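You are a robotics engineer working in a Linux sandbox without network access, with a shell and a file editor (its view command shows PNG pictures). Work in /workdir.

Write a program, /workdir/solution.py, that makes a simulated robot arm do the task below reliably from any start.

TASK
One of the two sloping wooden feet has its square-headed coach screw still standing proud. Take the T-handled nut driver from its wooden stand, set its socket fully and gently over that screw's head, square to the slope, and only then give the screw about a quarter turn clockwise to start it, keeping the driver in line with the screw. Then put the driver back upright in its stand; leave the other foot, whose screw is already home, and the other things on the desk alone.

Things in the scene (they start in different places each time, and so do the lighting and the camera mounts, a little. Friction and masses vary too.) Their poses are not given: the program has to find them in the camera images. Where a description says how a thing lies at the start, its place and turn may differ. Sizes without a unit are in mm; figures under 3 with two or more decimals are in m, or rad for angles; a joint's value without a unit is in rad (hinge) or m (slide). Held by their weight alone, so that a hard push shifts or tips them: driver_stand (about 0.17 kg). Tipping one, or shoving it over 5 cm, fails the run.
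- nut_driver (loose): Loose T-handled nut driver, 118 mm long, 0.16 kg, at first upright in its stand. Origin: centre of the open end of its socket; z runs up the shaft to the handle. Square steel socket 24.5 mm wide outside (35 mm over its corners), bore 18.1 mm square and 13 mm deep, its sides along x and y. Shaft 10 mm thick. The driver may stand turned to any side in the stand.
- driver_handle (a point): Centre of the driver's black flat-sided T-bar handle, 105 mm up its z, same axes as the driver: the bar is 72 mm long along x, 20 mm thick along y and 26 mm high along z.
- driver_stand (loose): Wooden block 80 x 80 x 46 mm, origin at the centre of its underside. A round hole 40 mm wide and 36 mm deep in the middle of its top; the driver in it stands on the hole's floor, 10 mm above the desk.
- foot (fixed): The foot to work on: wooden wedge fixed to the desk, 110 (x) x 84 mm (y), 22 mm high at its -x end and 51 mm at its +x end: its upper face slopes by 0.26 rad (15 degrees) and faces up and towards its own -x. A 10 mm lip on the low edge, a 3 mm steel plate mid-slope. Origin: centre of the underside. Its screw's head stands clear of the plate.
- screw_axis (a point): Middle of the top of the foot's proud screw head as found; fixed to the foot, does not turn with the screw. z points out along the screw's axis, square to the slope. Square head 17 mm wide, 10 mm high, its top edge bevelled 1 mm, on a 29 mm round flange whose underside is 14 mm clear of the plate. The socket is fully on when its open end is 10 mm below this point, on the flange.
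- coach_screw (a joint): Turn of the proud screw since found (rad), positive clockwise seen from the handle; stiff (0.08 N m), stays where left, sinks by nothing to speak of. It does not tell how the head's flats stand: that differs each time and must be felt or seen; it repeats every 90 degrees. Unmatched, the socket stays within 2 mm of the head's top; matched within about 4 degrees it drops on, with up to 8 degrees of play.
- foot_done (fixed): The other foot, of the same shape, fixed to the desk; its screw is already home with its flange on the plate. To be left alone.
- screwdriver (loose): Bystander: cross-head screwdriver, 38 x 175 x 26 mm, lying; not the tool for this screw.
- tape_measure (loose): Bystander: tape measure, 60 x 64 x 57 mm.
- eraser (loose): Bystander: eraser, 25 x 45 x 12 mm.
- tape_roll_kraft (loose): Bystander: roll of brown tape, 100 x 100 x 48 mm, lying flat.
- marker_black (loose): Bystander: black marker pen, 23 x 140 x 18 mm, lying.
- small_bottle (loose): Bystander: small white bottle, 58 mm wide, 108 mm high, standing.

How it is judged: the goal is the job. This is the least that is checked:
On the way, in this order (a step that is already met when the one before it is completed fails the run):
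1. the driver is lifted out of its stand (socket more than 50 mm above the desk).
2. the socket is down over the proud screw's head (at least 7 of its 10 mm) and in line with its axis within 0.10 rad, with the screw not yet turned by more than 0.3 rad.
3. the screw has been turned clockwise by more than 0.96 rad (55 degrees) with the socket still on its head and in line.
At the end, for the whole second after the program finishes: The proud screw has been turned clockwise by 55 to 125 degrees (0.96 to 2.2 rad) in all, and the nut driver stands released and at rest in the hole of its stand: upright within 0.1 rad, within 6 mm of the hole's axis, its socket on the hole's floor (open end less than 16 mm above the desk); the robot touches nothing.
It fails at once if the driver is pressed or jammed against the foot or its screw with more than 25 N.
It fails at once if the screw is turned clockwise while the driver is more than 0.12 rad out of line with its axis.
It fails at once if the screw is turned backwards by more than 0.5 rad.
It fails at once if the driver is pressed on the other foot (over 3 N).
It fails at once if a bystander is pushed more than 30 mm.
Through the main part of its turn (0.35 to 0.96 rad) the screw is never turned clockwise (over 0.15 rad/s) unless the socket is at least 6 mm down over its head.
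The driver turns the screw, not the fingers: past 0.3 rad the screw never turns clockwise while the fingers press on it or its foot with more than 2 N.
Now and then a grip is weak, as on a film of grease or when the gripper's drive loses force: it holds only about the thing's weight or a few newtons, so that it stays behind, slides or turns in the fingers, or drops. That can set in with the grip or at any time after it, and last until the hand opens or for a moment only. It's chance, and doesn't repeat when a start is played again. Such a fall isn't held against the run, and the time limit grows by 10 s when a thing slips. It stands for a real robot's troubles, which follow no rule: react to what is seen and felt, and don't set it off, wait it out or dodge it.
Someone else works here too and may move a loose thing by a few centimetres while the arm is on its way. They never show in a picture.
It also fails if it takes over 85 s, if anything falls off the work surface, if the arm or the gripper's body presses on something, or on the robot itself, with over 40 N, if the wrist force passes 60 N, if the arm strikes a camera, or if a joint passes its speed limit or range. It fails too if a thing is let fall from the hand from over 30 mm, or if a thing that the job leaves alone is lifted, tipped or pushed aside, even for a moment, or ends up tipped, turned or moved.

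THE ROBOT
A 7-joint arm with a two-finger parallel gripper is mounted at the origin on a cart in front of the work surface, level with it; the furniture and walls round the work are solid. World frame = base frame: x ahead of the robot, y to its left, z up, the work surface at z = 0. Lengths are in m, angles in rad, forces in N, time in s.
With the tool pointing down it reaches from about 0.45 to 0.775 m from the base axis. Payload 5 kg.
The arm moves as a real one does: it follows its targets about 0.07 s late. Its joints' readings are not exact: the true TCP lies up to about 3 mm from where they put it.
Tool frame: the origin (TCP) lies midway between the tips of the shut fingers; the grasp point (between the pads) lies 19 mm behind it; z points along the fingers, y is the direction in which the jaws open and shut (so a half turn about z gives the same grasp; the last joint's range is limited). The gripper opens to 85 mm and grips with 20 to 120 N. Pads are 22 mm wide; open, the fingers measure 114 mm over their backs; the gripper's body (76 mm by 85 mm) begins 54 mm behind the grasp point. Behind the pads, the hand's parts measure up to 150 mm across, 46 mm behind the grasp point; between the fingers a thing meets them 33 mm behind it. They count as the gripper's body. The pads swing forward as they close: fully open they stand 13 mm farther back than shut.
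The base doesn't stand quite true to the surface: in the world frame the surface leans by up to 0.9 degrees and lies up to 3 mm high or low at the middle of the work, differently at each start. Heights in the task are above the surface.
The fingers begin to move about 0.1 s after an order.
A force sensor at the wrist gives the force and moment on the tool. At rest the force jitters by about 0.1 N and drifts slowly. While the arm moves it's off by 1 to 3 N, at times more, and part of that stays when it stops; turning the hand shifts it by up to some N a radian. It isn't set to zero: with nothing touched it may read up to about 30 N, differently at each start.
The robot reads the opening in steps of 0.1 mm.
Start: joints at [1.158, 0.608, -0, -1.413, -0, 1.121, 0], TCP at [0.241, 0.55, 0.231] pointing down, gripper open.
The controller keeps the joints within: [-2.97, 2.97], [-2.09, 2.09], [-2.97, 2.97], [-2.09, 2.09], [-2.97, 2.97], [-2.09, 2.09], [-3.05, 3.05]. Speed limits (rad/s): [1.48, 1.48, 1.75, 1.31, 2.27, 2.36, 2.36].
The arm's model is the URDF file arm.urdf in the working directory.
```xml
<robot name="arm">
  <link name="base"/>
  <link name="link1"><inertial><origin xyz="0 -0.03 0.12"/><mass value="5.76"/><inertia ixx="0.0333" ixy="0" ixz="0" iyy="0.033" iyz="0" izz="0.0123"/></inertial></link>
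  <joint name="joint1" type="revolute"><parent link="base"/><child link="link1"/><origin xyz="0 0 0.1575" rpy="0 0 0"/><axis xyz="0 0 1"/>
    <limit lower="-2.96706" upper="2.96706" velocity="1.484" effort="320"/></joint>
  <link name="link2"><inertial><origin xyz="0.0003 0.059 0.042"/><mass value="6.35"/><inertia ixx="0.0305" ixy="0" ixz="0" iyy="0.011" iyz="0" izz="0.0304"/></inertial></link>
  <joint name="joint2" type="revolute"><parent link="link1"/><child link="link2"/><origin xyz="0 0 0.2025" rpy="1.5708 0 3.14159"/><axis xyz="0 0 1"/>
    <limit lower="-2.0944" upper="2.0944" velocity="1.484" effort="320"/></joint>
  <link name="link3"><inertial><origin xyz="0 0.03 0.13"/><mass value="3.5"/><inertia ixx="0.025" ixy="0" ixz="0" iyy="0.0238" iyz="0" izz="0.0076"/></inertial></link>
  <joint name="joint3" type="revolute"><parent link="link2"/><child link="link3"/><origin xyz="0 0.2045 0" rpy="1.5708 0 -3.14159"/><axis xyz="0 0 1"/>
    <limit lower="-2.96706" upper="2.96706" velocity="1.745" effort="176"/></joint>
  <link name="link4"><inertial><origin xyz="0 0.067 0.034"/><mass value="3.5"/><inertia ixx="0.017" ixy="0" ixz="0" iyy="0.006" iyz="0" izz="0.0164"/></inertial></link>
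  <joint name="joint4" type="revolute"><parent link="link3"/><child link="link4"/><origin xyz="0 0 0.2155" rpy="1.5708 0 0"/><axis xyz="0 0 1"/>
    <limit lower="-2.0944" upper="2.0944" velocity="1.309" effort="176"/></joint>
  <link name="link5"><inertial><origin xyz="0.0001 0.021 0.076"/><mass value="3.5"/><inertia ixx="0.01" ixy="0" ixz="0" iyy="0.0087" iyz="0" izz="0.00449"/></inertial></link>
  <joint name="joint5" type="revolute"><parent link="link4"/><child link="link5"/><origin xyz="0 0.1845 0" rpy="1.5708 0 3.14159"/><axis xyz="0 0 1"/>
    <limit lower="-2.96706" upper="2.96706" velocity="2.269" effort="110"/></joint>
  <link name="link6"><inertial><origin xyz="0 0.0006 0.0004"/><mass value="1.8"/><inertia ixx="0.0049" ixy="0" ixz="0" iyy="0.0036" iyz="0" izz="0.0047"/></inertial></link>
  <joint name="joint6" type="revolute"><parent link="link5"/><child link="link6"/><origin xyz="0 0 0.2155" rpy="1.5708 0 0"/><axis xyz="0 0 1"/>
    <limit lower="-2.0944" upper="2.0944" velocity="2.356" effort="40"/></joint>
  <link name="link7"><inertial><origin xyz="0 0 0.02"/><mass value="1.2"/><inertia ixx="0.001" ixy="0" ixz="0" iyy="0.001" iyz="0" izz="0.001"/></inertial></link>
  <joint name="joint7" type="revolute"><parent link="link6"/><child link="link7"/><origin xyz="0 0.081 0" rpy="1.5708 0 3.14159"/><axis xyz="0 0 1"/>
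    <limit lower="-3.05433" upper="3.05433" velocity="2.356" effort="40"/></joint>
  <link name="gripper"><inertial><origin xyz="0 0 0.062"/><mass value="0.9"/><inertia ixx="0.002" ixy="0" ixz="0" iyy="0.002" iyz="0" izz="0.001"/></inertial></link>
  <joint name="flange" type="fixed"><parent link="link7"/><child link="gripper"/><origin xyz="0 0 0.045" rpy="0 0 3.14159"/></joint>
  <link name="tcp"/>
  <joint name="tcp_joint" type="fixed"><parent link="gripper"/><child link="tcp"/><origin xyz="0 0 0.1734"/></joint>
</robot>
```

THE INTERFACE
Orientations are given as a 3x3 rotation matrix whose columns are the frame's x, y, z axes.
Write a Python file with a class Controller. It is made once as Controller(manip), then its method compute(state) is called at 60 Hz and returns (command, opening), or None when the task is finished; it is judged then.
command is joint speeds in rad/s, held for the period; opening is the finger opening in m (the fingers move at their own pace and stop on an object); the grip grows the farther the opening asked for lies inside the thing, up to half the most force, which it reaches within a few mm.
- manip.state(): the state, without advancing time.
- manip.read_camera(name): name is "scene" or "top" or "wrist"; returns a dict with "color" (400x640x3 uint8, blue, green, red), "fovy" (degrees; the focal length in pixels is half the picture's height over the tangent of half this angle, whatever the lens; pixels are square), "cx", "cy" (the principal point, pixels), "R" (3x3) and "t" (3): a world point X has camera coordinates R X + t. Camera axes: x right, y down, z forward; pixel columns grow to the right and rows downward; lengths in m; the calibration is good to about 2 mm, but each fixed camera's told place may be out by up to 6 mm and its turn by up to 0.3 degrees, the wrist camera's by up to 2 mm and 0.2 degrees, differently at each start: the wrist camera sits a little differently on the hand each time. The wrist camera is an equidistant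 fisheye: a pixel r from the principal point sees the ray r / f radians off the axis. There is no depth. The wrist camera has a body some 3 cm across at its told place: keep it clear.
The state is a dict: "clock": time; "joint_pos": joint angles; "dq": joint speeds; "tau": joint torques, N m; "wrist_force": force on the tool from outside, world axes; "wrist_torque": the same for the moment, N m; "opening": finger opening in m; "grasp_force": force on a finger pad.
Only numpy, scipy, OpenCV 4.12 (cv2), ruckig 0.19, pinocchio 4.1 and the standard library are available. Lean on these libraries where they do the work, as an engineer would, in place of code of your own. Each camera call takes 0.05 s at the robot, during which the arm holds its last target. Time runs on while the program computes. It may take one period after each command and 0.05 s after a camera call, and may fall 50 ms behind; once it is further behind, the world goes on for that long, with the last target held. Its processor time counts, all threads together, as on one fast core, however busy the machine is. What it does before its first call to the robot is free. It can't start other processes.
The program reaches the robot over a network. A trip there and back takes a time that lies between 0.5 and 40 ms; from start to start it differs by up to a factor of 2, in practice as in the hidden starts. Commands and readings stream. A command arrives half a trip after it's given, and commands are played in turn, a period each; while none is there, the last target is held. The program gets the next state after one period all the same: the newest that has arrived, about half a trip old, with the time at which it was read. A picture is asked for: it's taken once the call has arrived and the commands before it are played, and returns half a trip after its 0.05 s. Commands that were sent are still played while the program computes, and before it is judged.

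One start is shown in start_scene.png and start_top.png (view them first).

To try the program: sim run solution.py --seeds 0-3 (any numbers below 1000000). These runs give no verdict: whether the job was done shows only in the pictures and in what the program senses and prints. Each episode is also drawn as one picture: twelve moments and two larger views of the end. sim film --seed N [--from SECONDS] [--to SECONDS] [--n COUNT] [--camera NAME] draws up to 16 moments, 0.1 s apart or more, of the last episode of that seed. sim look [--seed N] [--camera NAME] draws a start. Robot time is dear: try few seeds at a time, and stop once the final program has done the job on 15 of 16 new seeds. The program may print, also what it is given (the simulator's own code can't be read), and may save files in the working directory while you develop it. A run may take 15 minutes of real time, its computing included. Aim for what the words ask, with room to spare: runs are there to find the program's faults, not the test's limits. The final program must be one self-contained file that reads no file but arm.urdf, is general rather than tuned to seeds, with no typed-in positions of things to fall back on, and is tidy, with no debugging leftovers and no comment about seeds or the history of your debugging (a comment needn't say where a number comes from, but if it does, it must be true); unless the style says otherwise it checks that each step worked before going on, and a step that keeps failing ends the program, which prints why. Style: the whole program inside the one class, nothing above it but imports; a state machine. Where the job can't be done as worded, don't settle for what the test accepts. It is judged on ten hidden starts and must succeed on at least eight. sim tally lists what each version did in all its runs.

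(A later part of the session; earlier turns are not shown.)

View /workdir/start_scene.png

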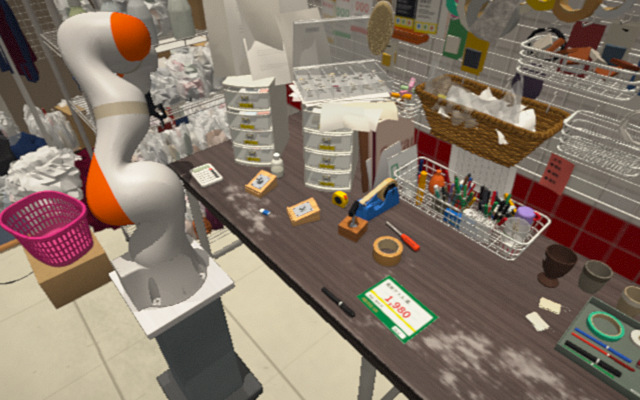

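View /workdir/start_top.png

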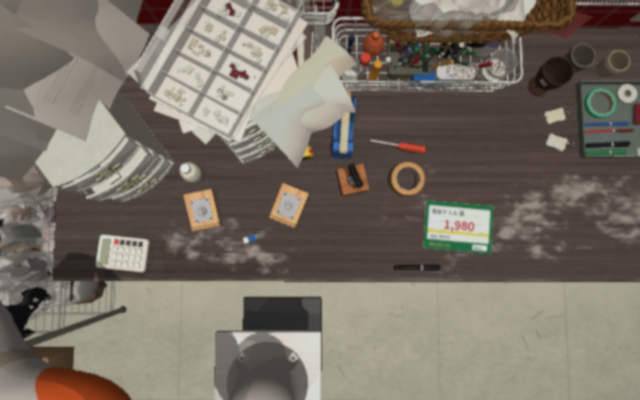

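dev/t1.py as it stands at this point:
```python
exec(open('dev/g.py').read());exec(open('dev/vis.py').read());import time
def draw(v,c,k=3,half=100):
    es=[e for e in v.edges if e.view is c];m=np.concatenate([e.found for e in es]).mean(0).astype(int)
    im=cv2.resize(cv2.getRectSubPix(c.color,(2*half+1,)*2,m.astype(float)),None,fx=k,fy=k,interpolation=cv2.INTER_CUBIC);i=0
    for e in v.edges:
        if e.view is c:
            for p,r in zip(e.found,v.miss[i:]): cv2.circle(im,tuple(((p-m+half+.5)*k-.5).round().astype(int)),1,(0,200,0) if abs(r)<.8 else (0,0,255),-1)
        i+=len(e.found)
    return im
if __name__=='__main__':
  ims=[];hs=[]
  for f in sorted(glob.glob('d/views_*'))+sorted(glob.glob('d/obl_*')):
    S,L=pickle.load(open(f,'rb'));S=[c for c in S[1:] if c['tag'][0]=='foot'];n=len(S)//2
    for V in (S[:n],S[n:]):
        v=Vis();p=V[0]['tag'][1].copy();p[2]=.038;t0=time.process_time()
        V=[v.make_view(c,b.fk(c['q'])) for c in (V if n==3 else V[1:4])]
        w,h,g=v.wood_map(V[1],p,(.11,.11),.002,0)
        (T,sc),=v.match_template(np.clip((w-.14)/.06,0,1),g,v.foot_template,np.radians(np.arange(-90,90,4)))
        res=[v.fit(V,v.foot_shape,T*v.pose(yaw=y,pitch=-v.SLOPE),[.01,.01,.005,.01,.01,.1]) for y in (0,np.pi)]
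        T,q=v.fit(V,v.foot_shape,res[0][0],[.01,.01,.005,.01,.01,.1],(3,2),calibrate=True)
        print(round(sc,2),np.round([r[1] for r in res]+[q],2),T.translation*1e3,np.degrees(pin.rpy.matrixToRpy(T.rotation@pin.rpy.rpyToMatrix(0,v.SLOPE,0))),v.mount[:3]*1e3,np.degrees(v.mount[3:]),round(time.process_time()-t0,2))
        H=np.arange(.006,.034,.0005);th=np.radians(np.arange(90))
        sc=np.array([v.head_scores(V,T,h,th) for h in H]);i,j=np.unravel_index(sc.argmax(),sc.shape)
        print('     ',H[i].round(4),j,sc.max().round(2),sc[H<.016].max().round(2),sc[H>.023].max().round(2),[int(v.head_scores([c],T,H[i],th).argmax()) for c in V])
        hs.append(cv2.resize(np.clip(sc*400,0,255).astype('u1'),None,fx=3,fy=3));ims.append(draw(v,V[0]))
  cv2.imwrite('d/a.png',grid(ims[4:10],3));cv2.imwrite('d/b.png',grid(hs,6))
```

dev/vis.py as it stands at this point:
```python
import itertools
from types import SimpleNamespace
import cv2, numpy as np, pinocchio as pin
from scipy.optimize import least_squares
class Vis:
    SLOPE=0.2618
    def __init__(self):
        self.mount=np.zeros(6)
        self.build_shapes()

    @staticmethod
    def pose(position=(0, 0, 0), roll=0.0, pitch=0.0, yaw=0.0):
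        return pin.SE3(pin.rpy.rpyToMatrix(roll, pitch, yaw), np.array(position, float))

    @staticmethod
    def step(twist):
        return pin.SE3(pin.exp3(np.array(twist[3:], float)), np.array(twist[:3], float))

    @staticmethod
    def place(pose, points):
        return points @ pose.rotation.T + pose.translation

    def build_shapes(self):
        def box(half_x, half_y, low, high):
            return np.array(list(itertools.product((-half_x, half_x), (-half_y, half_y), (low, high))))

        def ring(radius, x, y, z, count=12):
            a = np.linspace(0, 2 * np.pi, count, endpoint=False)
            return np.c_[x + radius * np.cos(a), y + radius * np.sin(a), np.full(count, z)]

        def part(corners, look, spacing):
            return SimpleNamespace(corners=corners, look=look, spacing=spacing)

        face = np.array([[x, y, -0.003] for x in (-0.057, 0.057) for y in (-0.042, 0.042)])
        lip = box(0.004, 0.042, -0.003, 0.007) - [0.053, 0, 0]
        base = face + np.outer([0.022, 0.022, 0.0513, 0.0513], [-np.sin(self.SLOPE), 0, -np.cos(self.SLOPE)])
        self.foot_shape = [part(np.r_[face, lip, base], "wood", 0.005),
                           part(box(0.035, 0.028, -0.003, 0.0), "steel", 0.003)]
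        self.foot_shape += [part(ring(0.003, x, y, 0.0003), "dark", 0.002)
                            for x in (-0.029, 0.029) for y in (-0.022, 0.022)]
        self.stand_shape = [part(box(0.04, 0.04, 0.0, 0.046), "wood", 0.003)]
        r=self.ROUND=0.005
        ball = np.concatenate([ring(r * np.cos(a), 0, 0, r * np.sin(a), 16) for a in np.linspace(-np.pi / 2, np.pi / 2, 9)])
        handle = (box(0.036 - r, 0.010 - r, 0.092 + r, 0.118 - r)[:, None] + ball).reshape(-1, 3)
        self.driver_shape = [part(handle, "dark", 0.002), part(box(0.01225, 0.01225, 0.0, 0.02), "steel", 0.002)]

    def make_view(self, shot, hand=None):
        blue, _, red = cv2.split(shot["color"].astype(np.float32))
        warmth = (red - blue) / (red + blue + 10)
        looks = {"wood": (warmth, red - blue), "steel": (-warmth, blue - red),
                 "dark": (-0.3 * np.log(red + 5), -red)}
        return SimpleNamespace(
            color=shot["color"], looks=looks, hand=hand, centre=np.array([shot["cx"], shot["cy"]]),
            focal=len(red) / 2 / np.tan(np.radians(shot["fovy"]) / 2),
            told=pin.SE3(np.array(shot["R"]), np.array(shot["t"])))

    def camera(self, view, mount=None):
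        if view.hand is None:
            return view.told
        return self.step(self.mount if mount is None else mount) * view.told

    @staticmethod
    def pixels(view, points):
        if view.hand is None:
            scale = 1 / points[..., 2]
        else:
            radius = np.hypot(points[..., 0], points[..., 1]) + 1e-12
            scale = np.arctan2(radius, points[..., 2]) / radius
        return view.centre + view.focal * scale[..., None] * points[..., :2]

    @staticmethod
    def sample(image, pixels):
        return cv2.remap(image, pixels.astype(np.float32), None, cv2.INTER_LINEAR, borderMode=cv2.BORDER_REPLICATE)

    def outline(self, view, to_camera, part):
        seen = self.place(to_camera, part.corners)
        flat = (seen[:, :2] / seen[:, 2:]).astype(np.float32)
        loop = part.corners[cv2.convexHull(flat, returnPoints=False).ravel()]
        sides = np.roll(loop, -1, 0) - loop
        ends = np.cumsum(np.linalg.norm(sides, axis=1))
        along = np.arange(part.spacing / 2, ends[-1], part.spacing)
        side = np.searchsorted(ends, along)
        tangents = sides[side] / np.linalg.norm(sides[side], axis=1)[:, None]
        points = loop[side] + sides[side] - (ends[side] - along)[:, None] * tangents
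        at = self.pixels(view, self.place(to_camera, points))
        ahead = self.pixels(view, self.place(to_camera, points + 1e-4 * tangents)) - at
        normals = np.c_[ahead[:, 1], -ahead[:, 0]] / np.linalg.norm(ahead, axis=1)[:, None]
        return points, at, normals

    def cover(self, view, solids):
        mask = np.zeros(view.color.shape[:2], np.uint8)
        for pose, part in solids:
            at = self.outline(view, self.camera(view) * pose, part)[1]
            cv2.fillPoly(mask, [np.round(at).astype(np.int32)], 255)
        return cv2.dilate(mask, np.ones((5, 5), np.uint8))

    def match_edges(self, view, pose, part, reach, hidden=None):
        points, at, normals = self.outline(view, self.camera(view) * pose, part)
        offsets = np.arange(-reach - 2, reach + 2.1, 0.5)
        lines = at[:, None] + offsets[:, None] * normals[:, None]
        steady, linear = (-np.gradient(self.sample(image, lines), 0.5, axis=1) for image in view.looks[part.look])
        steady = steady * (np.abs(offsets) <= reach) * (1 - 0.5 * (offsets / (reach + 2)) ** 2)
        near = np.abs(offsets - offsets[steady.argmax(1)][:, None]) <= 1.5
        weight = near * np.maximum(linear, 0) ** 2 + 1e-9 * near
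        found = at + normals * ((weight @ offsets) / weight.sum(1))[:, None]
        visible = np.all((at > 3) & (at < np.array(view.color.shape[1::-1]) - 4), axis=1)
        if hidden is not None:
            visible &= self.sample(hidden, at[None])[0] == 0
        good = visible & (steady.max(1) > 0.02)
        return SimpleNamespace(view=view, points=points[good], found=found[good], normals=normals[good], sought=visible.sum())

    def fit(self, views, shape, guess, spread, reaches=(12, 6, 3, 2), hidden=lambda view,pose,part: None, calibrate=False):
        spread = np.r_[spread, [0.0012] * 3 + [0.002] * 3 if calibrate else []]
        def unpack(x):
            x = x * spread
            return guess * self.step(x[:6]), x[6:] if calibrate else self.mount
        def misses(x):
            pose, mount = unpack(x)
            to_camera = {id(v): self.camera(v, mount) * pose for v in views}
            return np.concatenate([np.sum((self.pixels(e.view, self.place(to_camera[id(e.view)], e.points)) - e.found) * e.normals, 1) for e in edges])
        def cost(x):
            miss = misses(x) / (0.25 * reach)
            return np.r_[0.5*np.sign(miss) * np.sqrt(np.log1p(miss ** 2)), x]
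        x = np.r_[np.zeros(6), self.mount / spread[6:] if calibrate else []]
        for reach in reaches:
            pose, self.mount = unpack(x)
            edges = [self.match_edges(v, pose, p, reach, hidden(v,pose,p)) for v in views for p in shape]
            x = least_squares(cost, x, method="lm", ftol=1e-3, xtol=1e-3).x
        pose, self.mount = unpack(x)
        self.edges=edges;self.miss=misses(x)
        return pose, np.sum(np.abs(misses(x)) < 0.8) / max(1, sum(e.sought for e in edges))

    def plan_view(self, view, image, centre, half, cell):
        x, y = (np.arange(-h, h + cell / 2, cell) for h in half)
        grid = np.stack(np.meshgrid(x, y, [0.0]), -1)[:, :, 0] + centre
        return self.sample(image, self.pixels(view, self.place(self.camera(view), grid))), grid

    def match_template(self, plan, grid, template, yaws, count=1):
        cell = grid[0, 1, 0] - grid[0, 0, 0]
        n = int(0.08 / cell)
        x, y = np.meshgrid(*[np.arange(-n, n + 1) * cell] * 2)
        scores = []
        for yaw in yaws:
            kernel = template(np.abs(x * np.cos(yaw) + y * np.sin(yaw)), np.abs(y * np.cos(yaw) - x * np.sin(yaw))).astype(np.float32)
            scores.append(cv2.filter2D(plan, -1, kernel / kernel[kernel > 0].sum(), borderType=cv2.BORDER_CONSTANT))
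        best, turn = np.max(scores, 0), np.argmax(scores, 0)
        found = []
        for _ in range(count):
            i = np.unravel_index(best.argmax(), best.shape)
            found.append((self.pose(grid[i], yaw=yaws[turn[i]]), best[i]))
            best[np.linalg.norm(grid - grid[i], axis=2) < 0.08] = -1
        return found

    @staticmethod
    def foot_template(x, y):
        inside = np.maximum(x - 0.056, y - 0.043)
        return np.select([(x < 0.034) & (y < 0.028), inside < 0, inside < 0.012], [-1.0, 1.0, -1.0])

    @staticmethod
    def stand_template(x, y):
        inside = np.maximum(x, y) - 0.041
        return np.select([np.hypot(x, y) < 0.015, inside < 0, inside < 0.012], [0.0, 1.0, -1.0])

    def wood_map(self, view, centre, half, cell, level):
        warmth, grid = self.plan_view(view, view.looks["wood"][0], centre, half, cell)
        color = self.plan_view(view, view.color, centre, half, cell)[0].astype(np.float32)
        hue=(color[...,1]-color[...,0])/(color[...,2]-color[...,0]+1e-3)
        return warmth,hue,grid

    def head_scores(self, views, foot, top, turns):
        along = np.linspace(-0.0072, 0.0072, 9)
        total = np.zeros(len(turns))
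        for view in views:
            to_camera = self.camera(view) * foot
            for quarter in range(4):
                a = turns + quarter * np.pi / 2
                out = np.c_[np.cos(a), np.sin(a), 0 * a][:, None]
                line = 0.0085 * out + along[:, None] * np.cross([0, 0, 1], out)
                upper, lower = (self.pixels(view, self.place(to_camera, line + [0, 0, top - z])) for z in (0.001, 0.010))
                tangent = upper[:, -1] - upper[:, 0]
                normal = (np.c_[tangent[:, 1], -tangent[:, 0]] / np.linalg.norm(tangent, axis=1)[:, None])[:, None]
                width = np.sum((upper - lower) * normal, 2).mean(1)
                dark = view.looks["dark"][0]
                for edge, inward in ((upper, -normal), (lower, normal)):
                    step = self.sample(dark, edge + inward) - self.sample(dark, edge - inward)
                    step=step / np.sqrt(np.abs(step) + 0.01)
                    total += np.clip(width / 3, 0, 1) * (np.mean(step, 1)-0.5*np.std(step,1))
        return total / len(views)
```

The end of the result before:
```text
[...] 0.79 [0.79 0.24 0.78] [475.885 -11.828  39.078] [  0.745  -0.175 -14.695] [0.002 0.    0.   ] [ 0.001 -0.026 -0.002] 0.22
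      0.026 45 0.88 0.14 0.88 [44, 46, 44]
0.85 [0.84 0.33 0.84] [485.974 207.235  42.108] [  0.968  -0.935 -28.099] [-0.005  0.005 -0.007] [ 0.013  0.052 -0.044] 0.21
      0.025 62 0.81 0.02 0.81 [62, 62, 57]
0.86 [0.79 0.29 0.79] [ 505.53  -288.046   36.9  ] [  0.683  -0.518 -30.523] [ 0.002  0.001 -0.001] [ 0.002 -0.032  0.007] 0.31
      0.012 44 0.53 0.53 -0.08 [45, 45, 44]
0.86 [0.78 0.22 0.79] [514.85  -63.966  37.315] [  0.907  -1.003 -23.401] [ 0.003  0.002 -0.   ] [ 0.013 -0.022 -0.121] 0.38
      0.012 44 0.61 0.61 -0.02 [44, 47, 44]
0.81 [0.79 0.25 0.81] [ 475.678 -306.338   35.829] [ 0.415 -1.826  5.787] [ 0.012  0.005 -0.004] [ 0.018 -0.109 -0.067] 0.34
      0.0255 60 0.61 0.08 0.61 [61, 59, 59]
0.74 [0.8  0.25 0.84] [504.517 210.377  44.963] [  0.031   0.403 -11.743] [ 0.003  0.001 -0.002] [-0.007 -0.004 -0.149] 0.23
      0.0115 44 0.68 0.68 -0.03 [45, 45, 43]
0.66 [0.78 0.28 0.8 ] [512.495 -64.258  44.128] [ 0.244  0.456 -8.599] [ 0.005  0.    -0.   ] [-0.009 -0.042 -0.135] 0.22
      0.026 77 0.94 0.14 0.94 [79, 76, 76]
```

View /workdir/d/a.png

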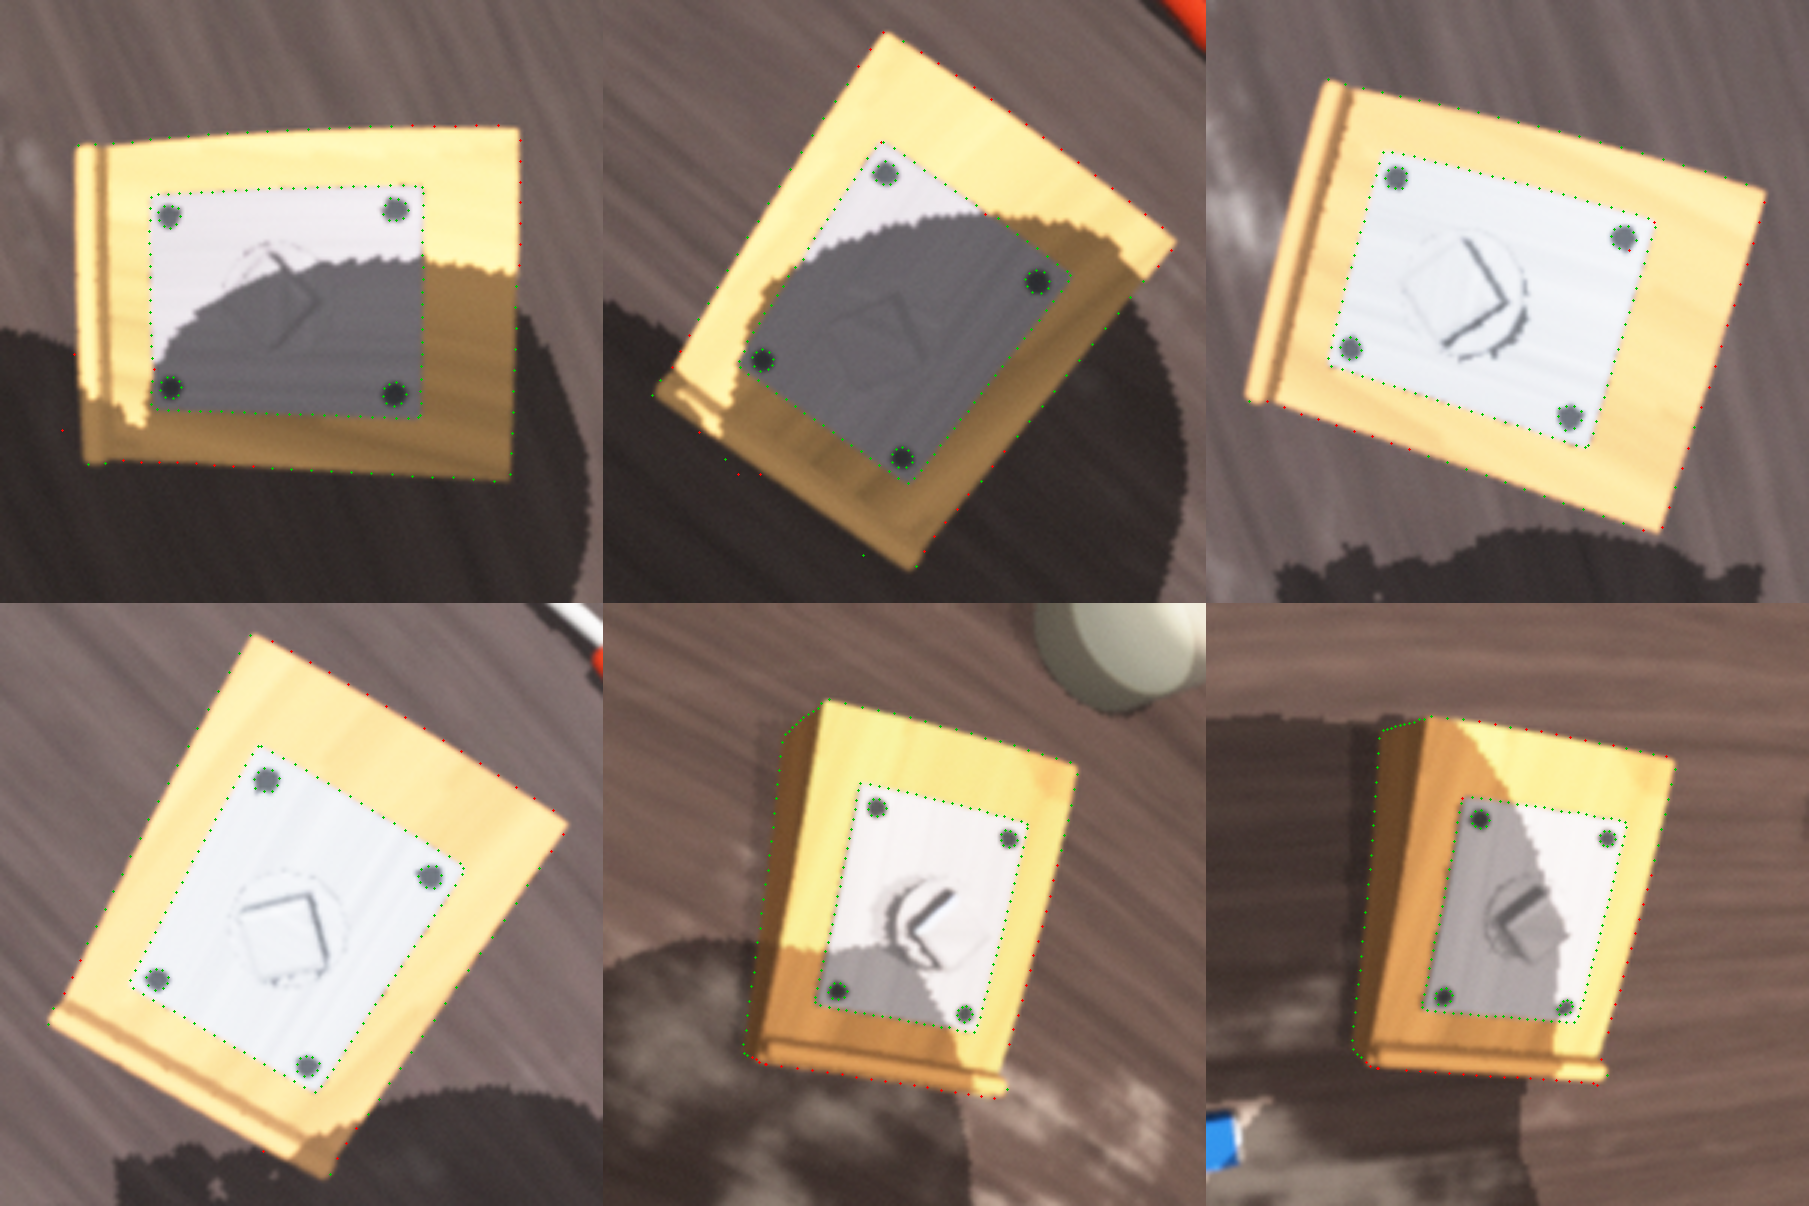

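```bash
cd /workdir; cat > dev/t2.py <<'E'
__name__='x';exec(open('dev/t1.py').read())
BA=pickle.load(open('d/ba.pkl','rb'))
for ch,gam in itertools.product((2,1),(1,1.6,2.2)):
  out=[]
  for V,R,t,d in BA:
    v=Vis();v.mount=d;T=pin.SE3(R,t)*v.pose((0,0,-.0003))
    for c in V:
        w=v.make_view(c,1);I=c['color'].astype('f4');L=255*(I/255)**gam;A=I[...,ch];B=I[...,0];wa=(A-B)/(A+B+10)
        w.looks={'wood':(wa,L[...,ch]-L[...,0]),'steel':(-wa,L[...,0]-L[...,ch]),'dark':(w.looks['dark'][0],-L[...,2])}
        for k,p in enumerate(v.foot_shape[:3]):
            e=v.match_edges(w,T,p,3);m=-np.sum((v.pixels(w,v.place(v.camera(w)*T,e.points))-e.found)*e.normals,1)
            P=e.points;side=np.select([P[:,0]>P[:,0].max()-1e-4,P[:,0]<P[:,0].min()+1e-4,abs(P[:,1])>abs(P[:,1]).max()-1e-4],[0,1,2],3) if k<2 else 0*m
            out+=[(k,s,x) for s,x in zip(side,m)]
  o=np.array(out);print(ch,gam,[f"{k}{s}: {np.median(z):.2f}±{(np.percentile(z,84)-np.percentile(z,16))/2:.2f}" for k in range(3) for s in range(3) for z in [o[(o[:,0]==k)&(o[:,1]==s),2]] if len(z)])
E
python dev/t2.py
```

```text
2 1 ['00: 1.04±0.38', '01: -3.81±0.39', '02: 0.03±0.85', '10: -0.07±0.31', '11: -0.31±0.20', '12: 0.03±0.24', '20: -0.09±0.28']
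2 1.6 ['00: 0.88±0.38', '01: -3.92±0.35', '02: -0.13±0.86', '10: -0.09±0.30', '11: -0.33±0.20', '12: 0.01±0.24', '20: 0.02±0.28']
2 2.2 ['00: 0.75±0.38', '01: -4.01±0.31', '02: -0.26±0.87', '10: -0.11±0.30', '11: -0.36±0.21', '12: -0.00±0.24', '20: 0.13±0.29']
1 1 ['00: 0.74±0.28', '01: -3.87±0.34', '02: -0.15±0.85', '10: 0.08±0.27', '11: -0.16±0.19', '12: 0.18±0.23', '20: -0.09±0.28']
1 1.6 ['00: 0.58±0.25', '01: -3.98±0.29', '02: -0.31±0.84', '10: 0.05±0.26', '11: -0.20±0.20', '12: 0.15±0.25', '20: 0.02±0.28']
1 2.2 ['00: 0.44±0.24', '01: -4.07±0.25', '02: -0.44±0.84', '10: 0.03±0.25', '11: -0.24±0.21', '12: 0.12±0.26', '20: 0.13±0.29']
```

```bash
cd /workdir; python - <<'E'
s=open('dev/vis.py').read()
s=s.replace('''        blue, _, red = cv2.split(shot["color"].astype(np.float32))
        warmth = (red - blue) / (red + blue + 10)
        looks = {"wood": (warmth, red - blue), "steel": (-warmth, blue - red),
                 "dark": (-0.3 * np.log(red + 5), -red)}''','''        blue, green, red = cv2.split(shot["color"].astype(np.float32))
        warmth = (green - blue) / (green + blue + 10)
        yellow = green ** 1.6 - blue ** 1.6
        looks = {"wood": (warmth, yellow), "steel": (-warmth, -yellow),
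                 "dark": (-0.3 * np.log(red + 5), -red ** 1.6)}''')
s=s.replace('''def part(corners, look, spacing):
            return SimpleNamespace(corners=corners, look=look, spacing=spacing)''','''def part(corners, look, spacing, from_x=-1.0):
            return SimpleNamespace(corners=corners, look=look, spacing=spacing, from_x=from_x)''')
s=s.replace('''part(np.r_[face, lip, base], "wood", 0.005)''','''part(np.r_[face, base], "wood", 0.004, from_x=-0.042)''').replace("(-0.057, 0.057)","(-0.057, 0.0573)")
s=s.replace("        if hidden is not None:","        visible &= points[:, 0] > part.from_x\n        if hidden is not None:")
s=s.replace("r=self.ROUND=0.005","r=self.ROUND").replace("    SLOPE=0.2618","    SLOPE=0.2618;ROUND=.005")
open('dev/vis.py','w').write(s)
E
sed -i 's/(w-.14)\/.06/(w-.11)\/.06/' dev/t1.py; python dev/t1.py | grep -v '^   '
cat > dev/t3.py <<'E'
__name__='x';exec(open('dev/t1.py').read())
ims=[]
for f in sorted(glob.glob('d/views_*'))+sorted(glob.glob('d/obl_*')):
    S,L=pickle.load(open(f,'rb'));V=[c for c in S[1:] if c['tag'][0]=='stand']
    v=Vis()
    if 'views' in f: v.mount={'1984':np.r_[-.65,.2,0,0,0,0],'496':np.r_[1.1,.7,.2,0,0,0],'6089':np.r_[.7,-.5,-.2,0,0,0],'6660':np.r_[1.1,.5,.1,0,0,0]}[f[8:-4]]*1e-3
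    p=V[0]['tag'][1].copy();p[2]=.046
    V=[v.make_view(c,b.fk(c['q'])) for c in V]
    w,h,g=v.wood_map(V[1],p,(.11,.11),.002,0)
    (T,sc),=v.match_template(np.clip((w-.11)/.06,0,1),g,v.stand_template,np.radians(np.arange(0,90,5)))
    T,q=v.fit(V,v.stand_shape,T*v.pose((0,0,-.046)),[.01,.01,.003,.01,.01,.1]);ims.append(draw(v,V[0],2))
    def sc(D):
        e=[v.match_edges(c,D,v.driver_shape[0],3) for c in V];return sum(len(x.points) for x in e)
    Ds=[T*v.pose((0,0,.01),yaw=y) for y in np.radians(np.arange(0,180,4))];D=max(Ds,key=sc)
    D,q2=v.fit(V,v.driver_shape[:1],D,[.003,.003,.003,.01,.01,.1],(6,3,2));ims.append(draw(v,V[0],2))
    print(T.translation*1e3,round(q,2),(T.inverse()*D).translation*1e3,np.degrees(pin.rpy.matrixToRpy((T.inverse()*D).rotation)),round(q2,2))
    out=[]
    for r in (.003,.004,.005,.006,.007,.008):
        v.ROUND=r;v.build_shapes();out.append(round(v.fit(V,v.driver_shape[:1],D,[.003,.003,.003,.01,.01,.1],(3,2))[1],2))
    print('    ',out)
cv2.imwrite('d/a.png',grid(ims[:15],5))
E
python dev/t3.py
```

View /workdir/d/a.png

```text
0.87 [0.75 0.26 0.99] [504.32  -68.369  41.004] [-0.062 -0.082 -6.148] [-0.673  0.161  0.083] [-0.033 -0.012  0.009] 0.42
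0.86 [0.78 0.29 1.  ] [ 489.811 -305.892   41.407] [ 0.169 -0.304 30.92 ] [-0.633  0.159  0.081] [-0.023 -0.022  0.002] 0.41
0.85 [0.52 0.23 0.98] [486.44  208.528  43.297] [  0.217  -0.868 -28.089] [1.173 0.69  0.231] [-0.025  0.01   0.042] 0.47
0.83 [0.55 0.26 0.99] [ 506.578 -287.151   38.268] [  0.538  -0.745 -30.564] [1.109 0.655 0.202] [-0.045  0.033  0.036] 0.24
0.82 [0.7  0.29 1.  ] [514.405 -63.276  38.163] [  0.811  -0.927 -23.328] [ 0.565 -0.439 -0.194] [0.026 0.008 0.034] 0.34
0.83 [0.68 0.34 1.  ] [ 475.618 -305.249   36.745] [ 0.458 -1.215  5.753] [ 0.631 -0.422 -0.163] [0.037 0.008 0.   ] 0.23
0.7 [0.64 0.25 0.99] [503.652 -13.845  44.501] [  0.143  -0.31  -33.149] [1.032 0.43  0.149] [-0.025 -0.014  0.057] 0.25
0.83 [0.59 0.27 0.99] [ 519.354 -276.743   42.424] [ 0.788 -0.761 15.887] [0.976 0.414 0.114] [-0.021  0.02  -0.003] 0.28
0.86 [0.99 0.3  0.99] [490.932 249.468  39.774] [ 0.37  0.17 19.8 ] [-0.    -0.001 -0.   ] [-0.01  -0.007  0.027] 0.21
0.83 [0.99 0.25 0.99] [477.559 -41.54   40.09 ] [-0.198  0.246 -8.804] [ 0.    -0.001  0.   ] [-0.006 -0.009  0.019] 0.28
0.86 [0.98 0.3  0.98] [521.74  238.596  43.116] [  0.626   0.232 -31.23 ] [ 0.004 -0.001  0.001] [-0.008 -0.045 -0.004] 0.22
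0.83 [0.99 0.24 0.99] [475.851 -11.861  39.563] [  0.693   0.085 -14.733] [ 0.003 -0.    -0.   ] [-0.005 -0.037 -0.008] 0.2
0.86 [0.97 0.24 0.97] [486.135 206.849  42.356] [  0.872  -0.135 -28.027] [ 0.003 -0.     0.001] [-0.002 -0.025 -0.013] 0.24
0.88 [0.99 0.28 0.99] [ 505.38  -288.139   37.276] [  0.881  -0.037 -30.495] [ 0.004 -0.001 -0.001] [-0.009 -0.048  0.001] 0.34
0.84 [1.   0.25 1.  ] [514.801 -63.899  37.967] [  0.867  -0.56  -23.337] [0.003 0.001 0.001] [ 0.004 -0.014 -0.114] 0.28
0.82 [0.97 0.29 0.98] [ 475.782 -306.247   36.39 ] [ 0.37  -1.102  5.721] [ 0.008  0.    -0.   ] [ 0.    -0.081 -0.078] 0.21
0.78 [0.95 0.29 0.96] [504.492 210.334  45.077] [  0.055   0.905 -11.623] [ 0.004 -0.002 -0.   ] [-0.02  -0.027 -0.12 ] 0.36
0.7 [0.97 0.24 0.99] [512.414 -64.261  44.323] [ 0.101  0.665 -8.606] [ 0.006 -0.002  0.   ] [-0.017 -0.058 -0.134] 0.37
[524.59  190.925   1.202] 0.86 [-0.188 -0.059  8.652] [  0.663   0.022 154.816] 0.96
     [np.float64(0.74), np.float64(0.86), np.float64(0.96), np.float64(0.94), np.float64(0.85), np.float64(0.76)]
[534.47  -69.163   1.   ] 0.84 [1.518 0.603 8.477] [ -0.638  -0.016 122.199] 0.97
     [np.float64(0.69), np.float64(0.84), np.float64(0.96), np.float64(0.97), np.float64(0.88), np.float64(0.74)]
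[553.114 187.665   0.844] 0.88 [-0.399  0.414  8.21 ] [ -0.295   0.199 165.179] 0.98
     [np.float64(0.82), np.float64(0.94), np.float64(0.98), np.float64(0.95), np.float64(0.86), np.float64(0.73)]
[532.446 167.779   6.788] 0.9 [-0.205 -0.009  8.536] [ -0.093   0.011 114.915] 0.96
     [np.float64(0.73), np.float64(0.85), np.float64(0.96), np.float64(0.97), np.float64(0.89), np.float64(0.78)]
[ 524.486 -248.25     1.236] 0.75 [ 0.448 -0.554  8.989] [-0.008 -0.082 73.067] 0.92
     [np.float64(0.62), np.float64(0.73), np.float64(0.91), np.float64(0.93), np.float64(0.72), np.float64(0.56)]
[ 411.844 -353.688   -3.77 ] 0.66 [-0.042 -0.005  9.211] [-0.075 -0.061 82.598] 0.91
     [np.float64(0.61), np.float64(0.71), np.float64(0.91), np.float64(0.96), np.float64(0.73), np.float64(0.56)]
[533.431 -70.676   0.486] 0.81 [0.117 0.05  9.345] [ -0.215   0.124 122.122] 0.92
     [np.float64(0.62), np.float64(0.69), np.float64(0.91), np.float64(0.93), np.float64(0.73), np.float64(0.55)]
[554.448 187.555   0.656] 0.77 [ 0.248 -0.052  9.145] [  0.151  -0.025 164.898] 0.87
     [np.float64(0.53), np.float64(0.68), np.float64(0.87), np.float64(0.9), np.float64(0.69), np.float64(0.54)]
[ 468.583 -227.909    5.144] 0.7 [ 0.342 -0.33   9.33 ] [  0.021  -0.194 159.996] 0.84
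     [np.float64(0.57), np.float64(0.66), np.float64(0.84), np.float64(0.91), np.float64(0.69), np.float64(0.53)]
```

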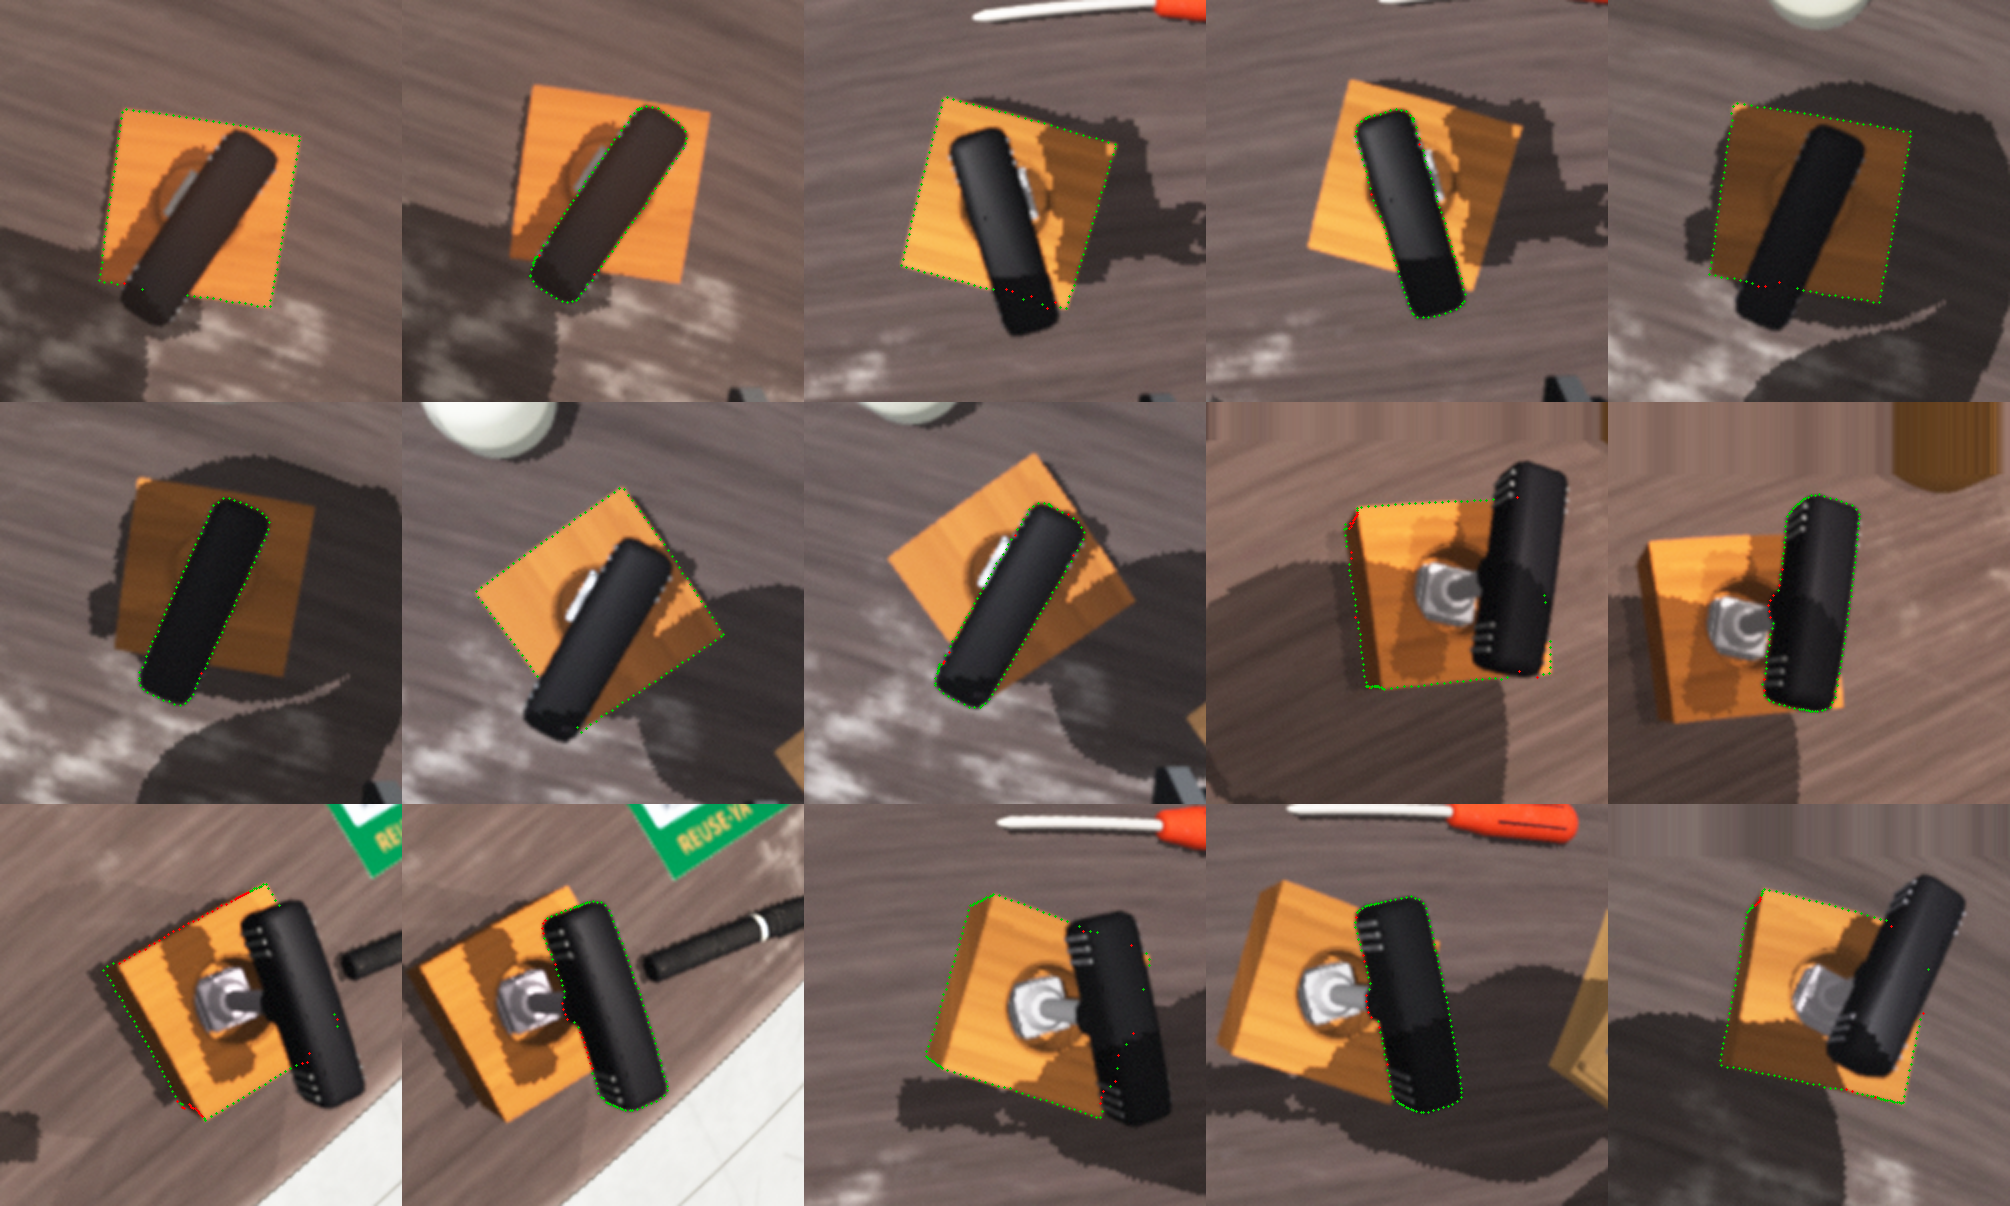

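```bash
cd /workdir; cat > dev/t4.py <<'E'
exec(open('dev/g.py').read());exec(open('dev/vis.py').read());P=Vis.pose
for r in (.465,.475,.49,.505,.52):
  for g in (0,12,15,18):
    ok=[]
    for ph in range(0,120,5):
        T=P((r,0,.04),pitch=-.2618)*P((0,0,.04+.105),yaw=np.radians(ph))*P(pitch=np.radians(g))*P(roll=np.pi)*P((0,0,.019))
        q=b.ik(T,np.array([0,.5,0,-1.8,0,.9,0.]))
        if q[3]>-2.08: ok.append(ph)
    print(r,g,max(ok) if ok else None,end=' | ')
  print()
E
python dev/t4.py
```

```text
0.465 0 None | 0.465 12 35 | 0.465 15 50 | 0.465 18 60 | 
0.475 0 None | 0.475 12 50 | 0.475 15 60 | 0.475 18 65 | 
0.49 0 None | 0.49 12 65 | 0.49 15 75 | 0.49 18 75 | 
0.505 0 None | 0.505 12 80 | 0.505 15 85 | 0.505 18 85 | 
0.52 0 115 | 0.52 12 95 | 0.52 15 95 | 0.52 18 95 |
```

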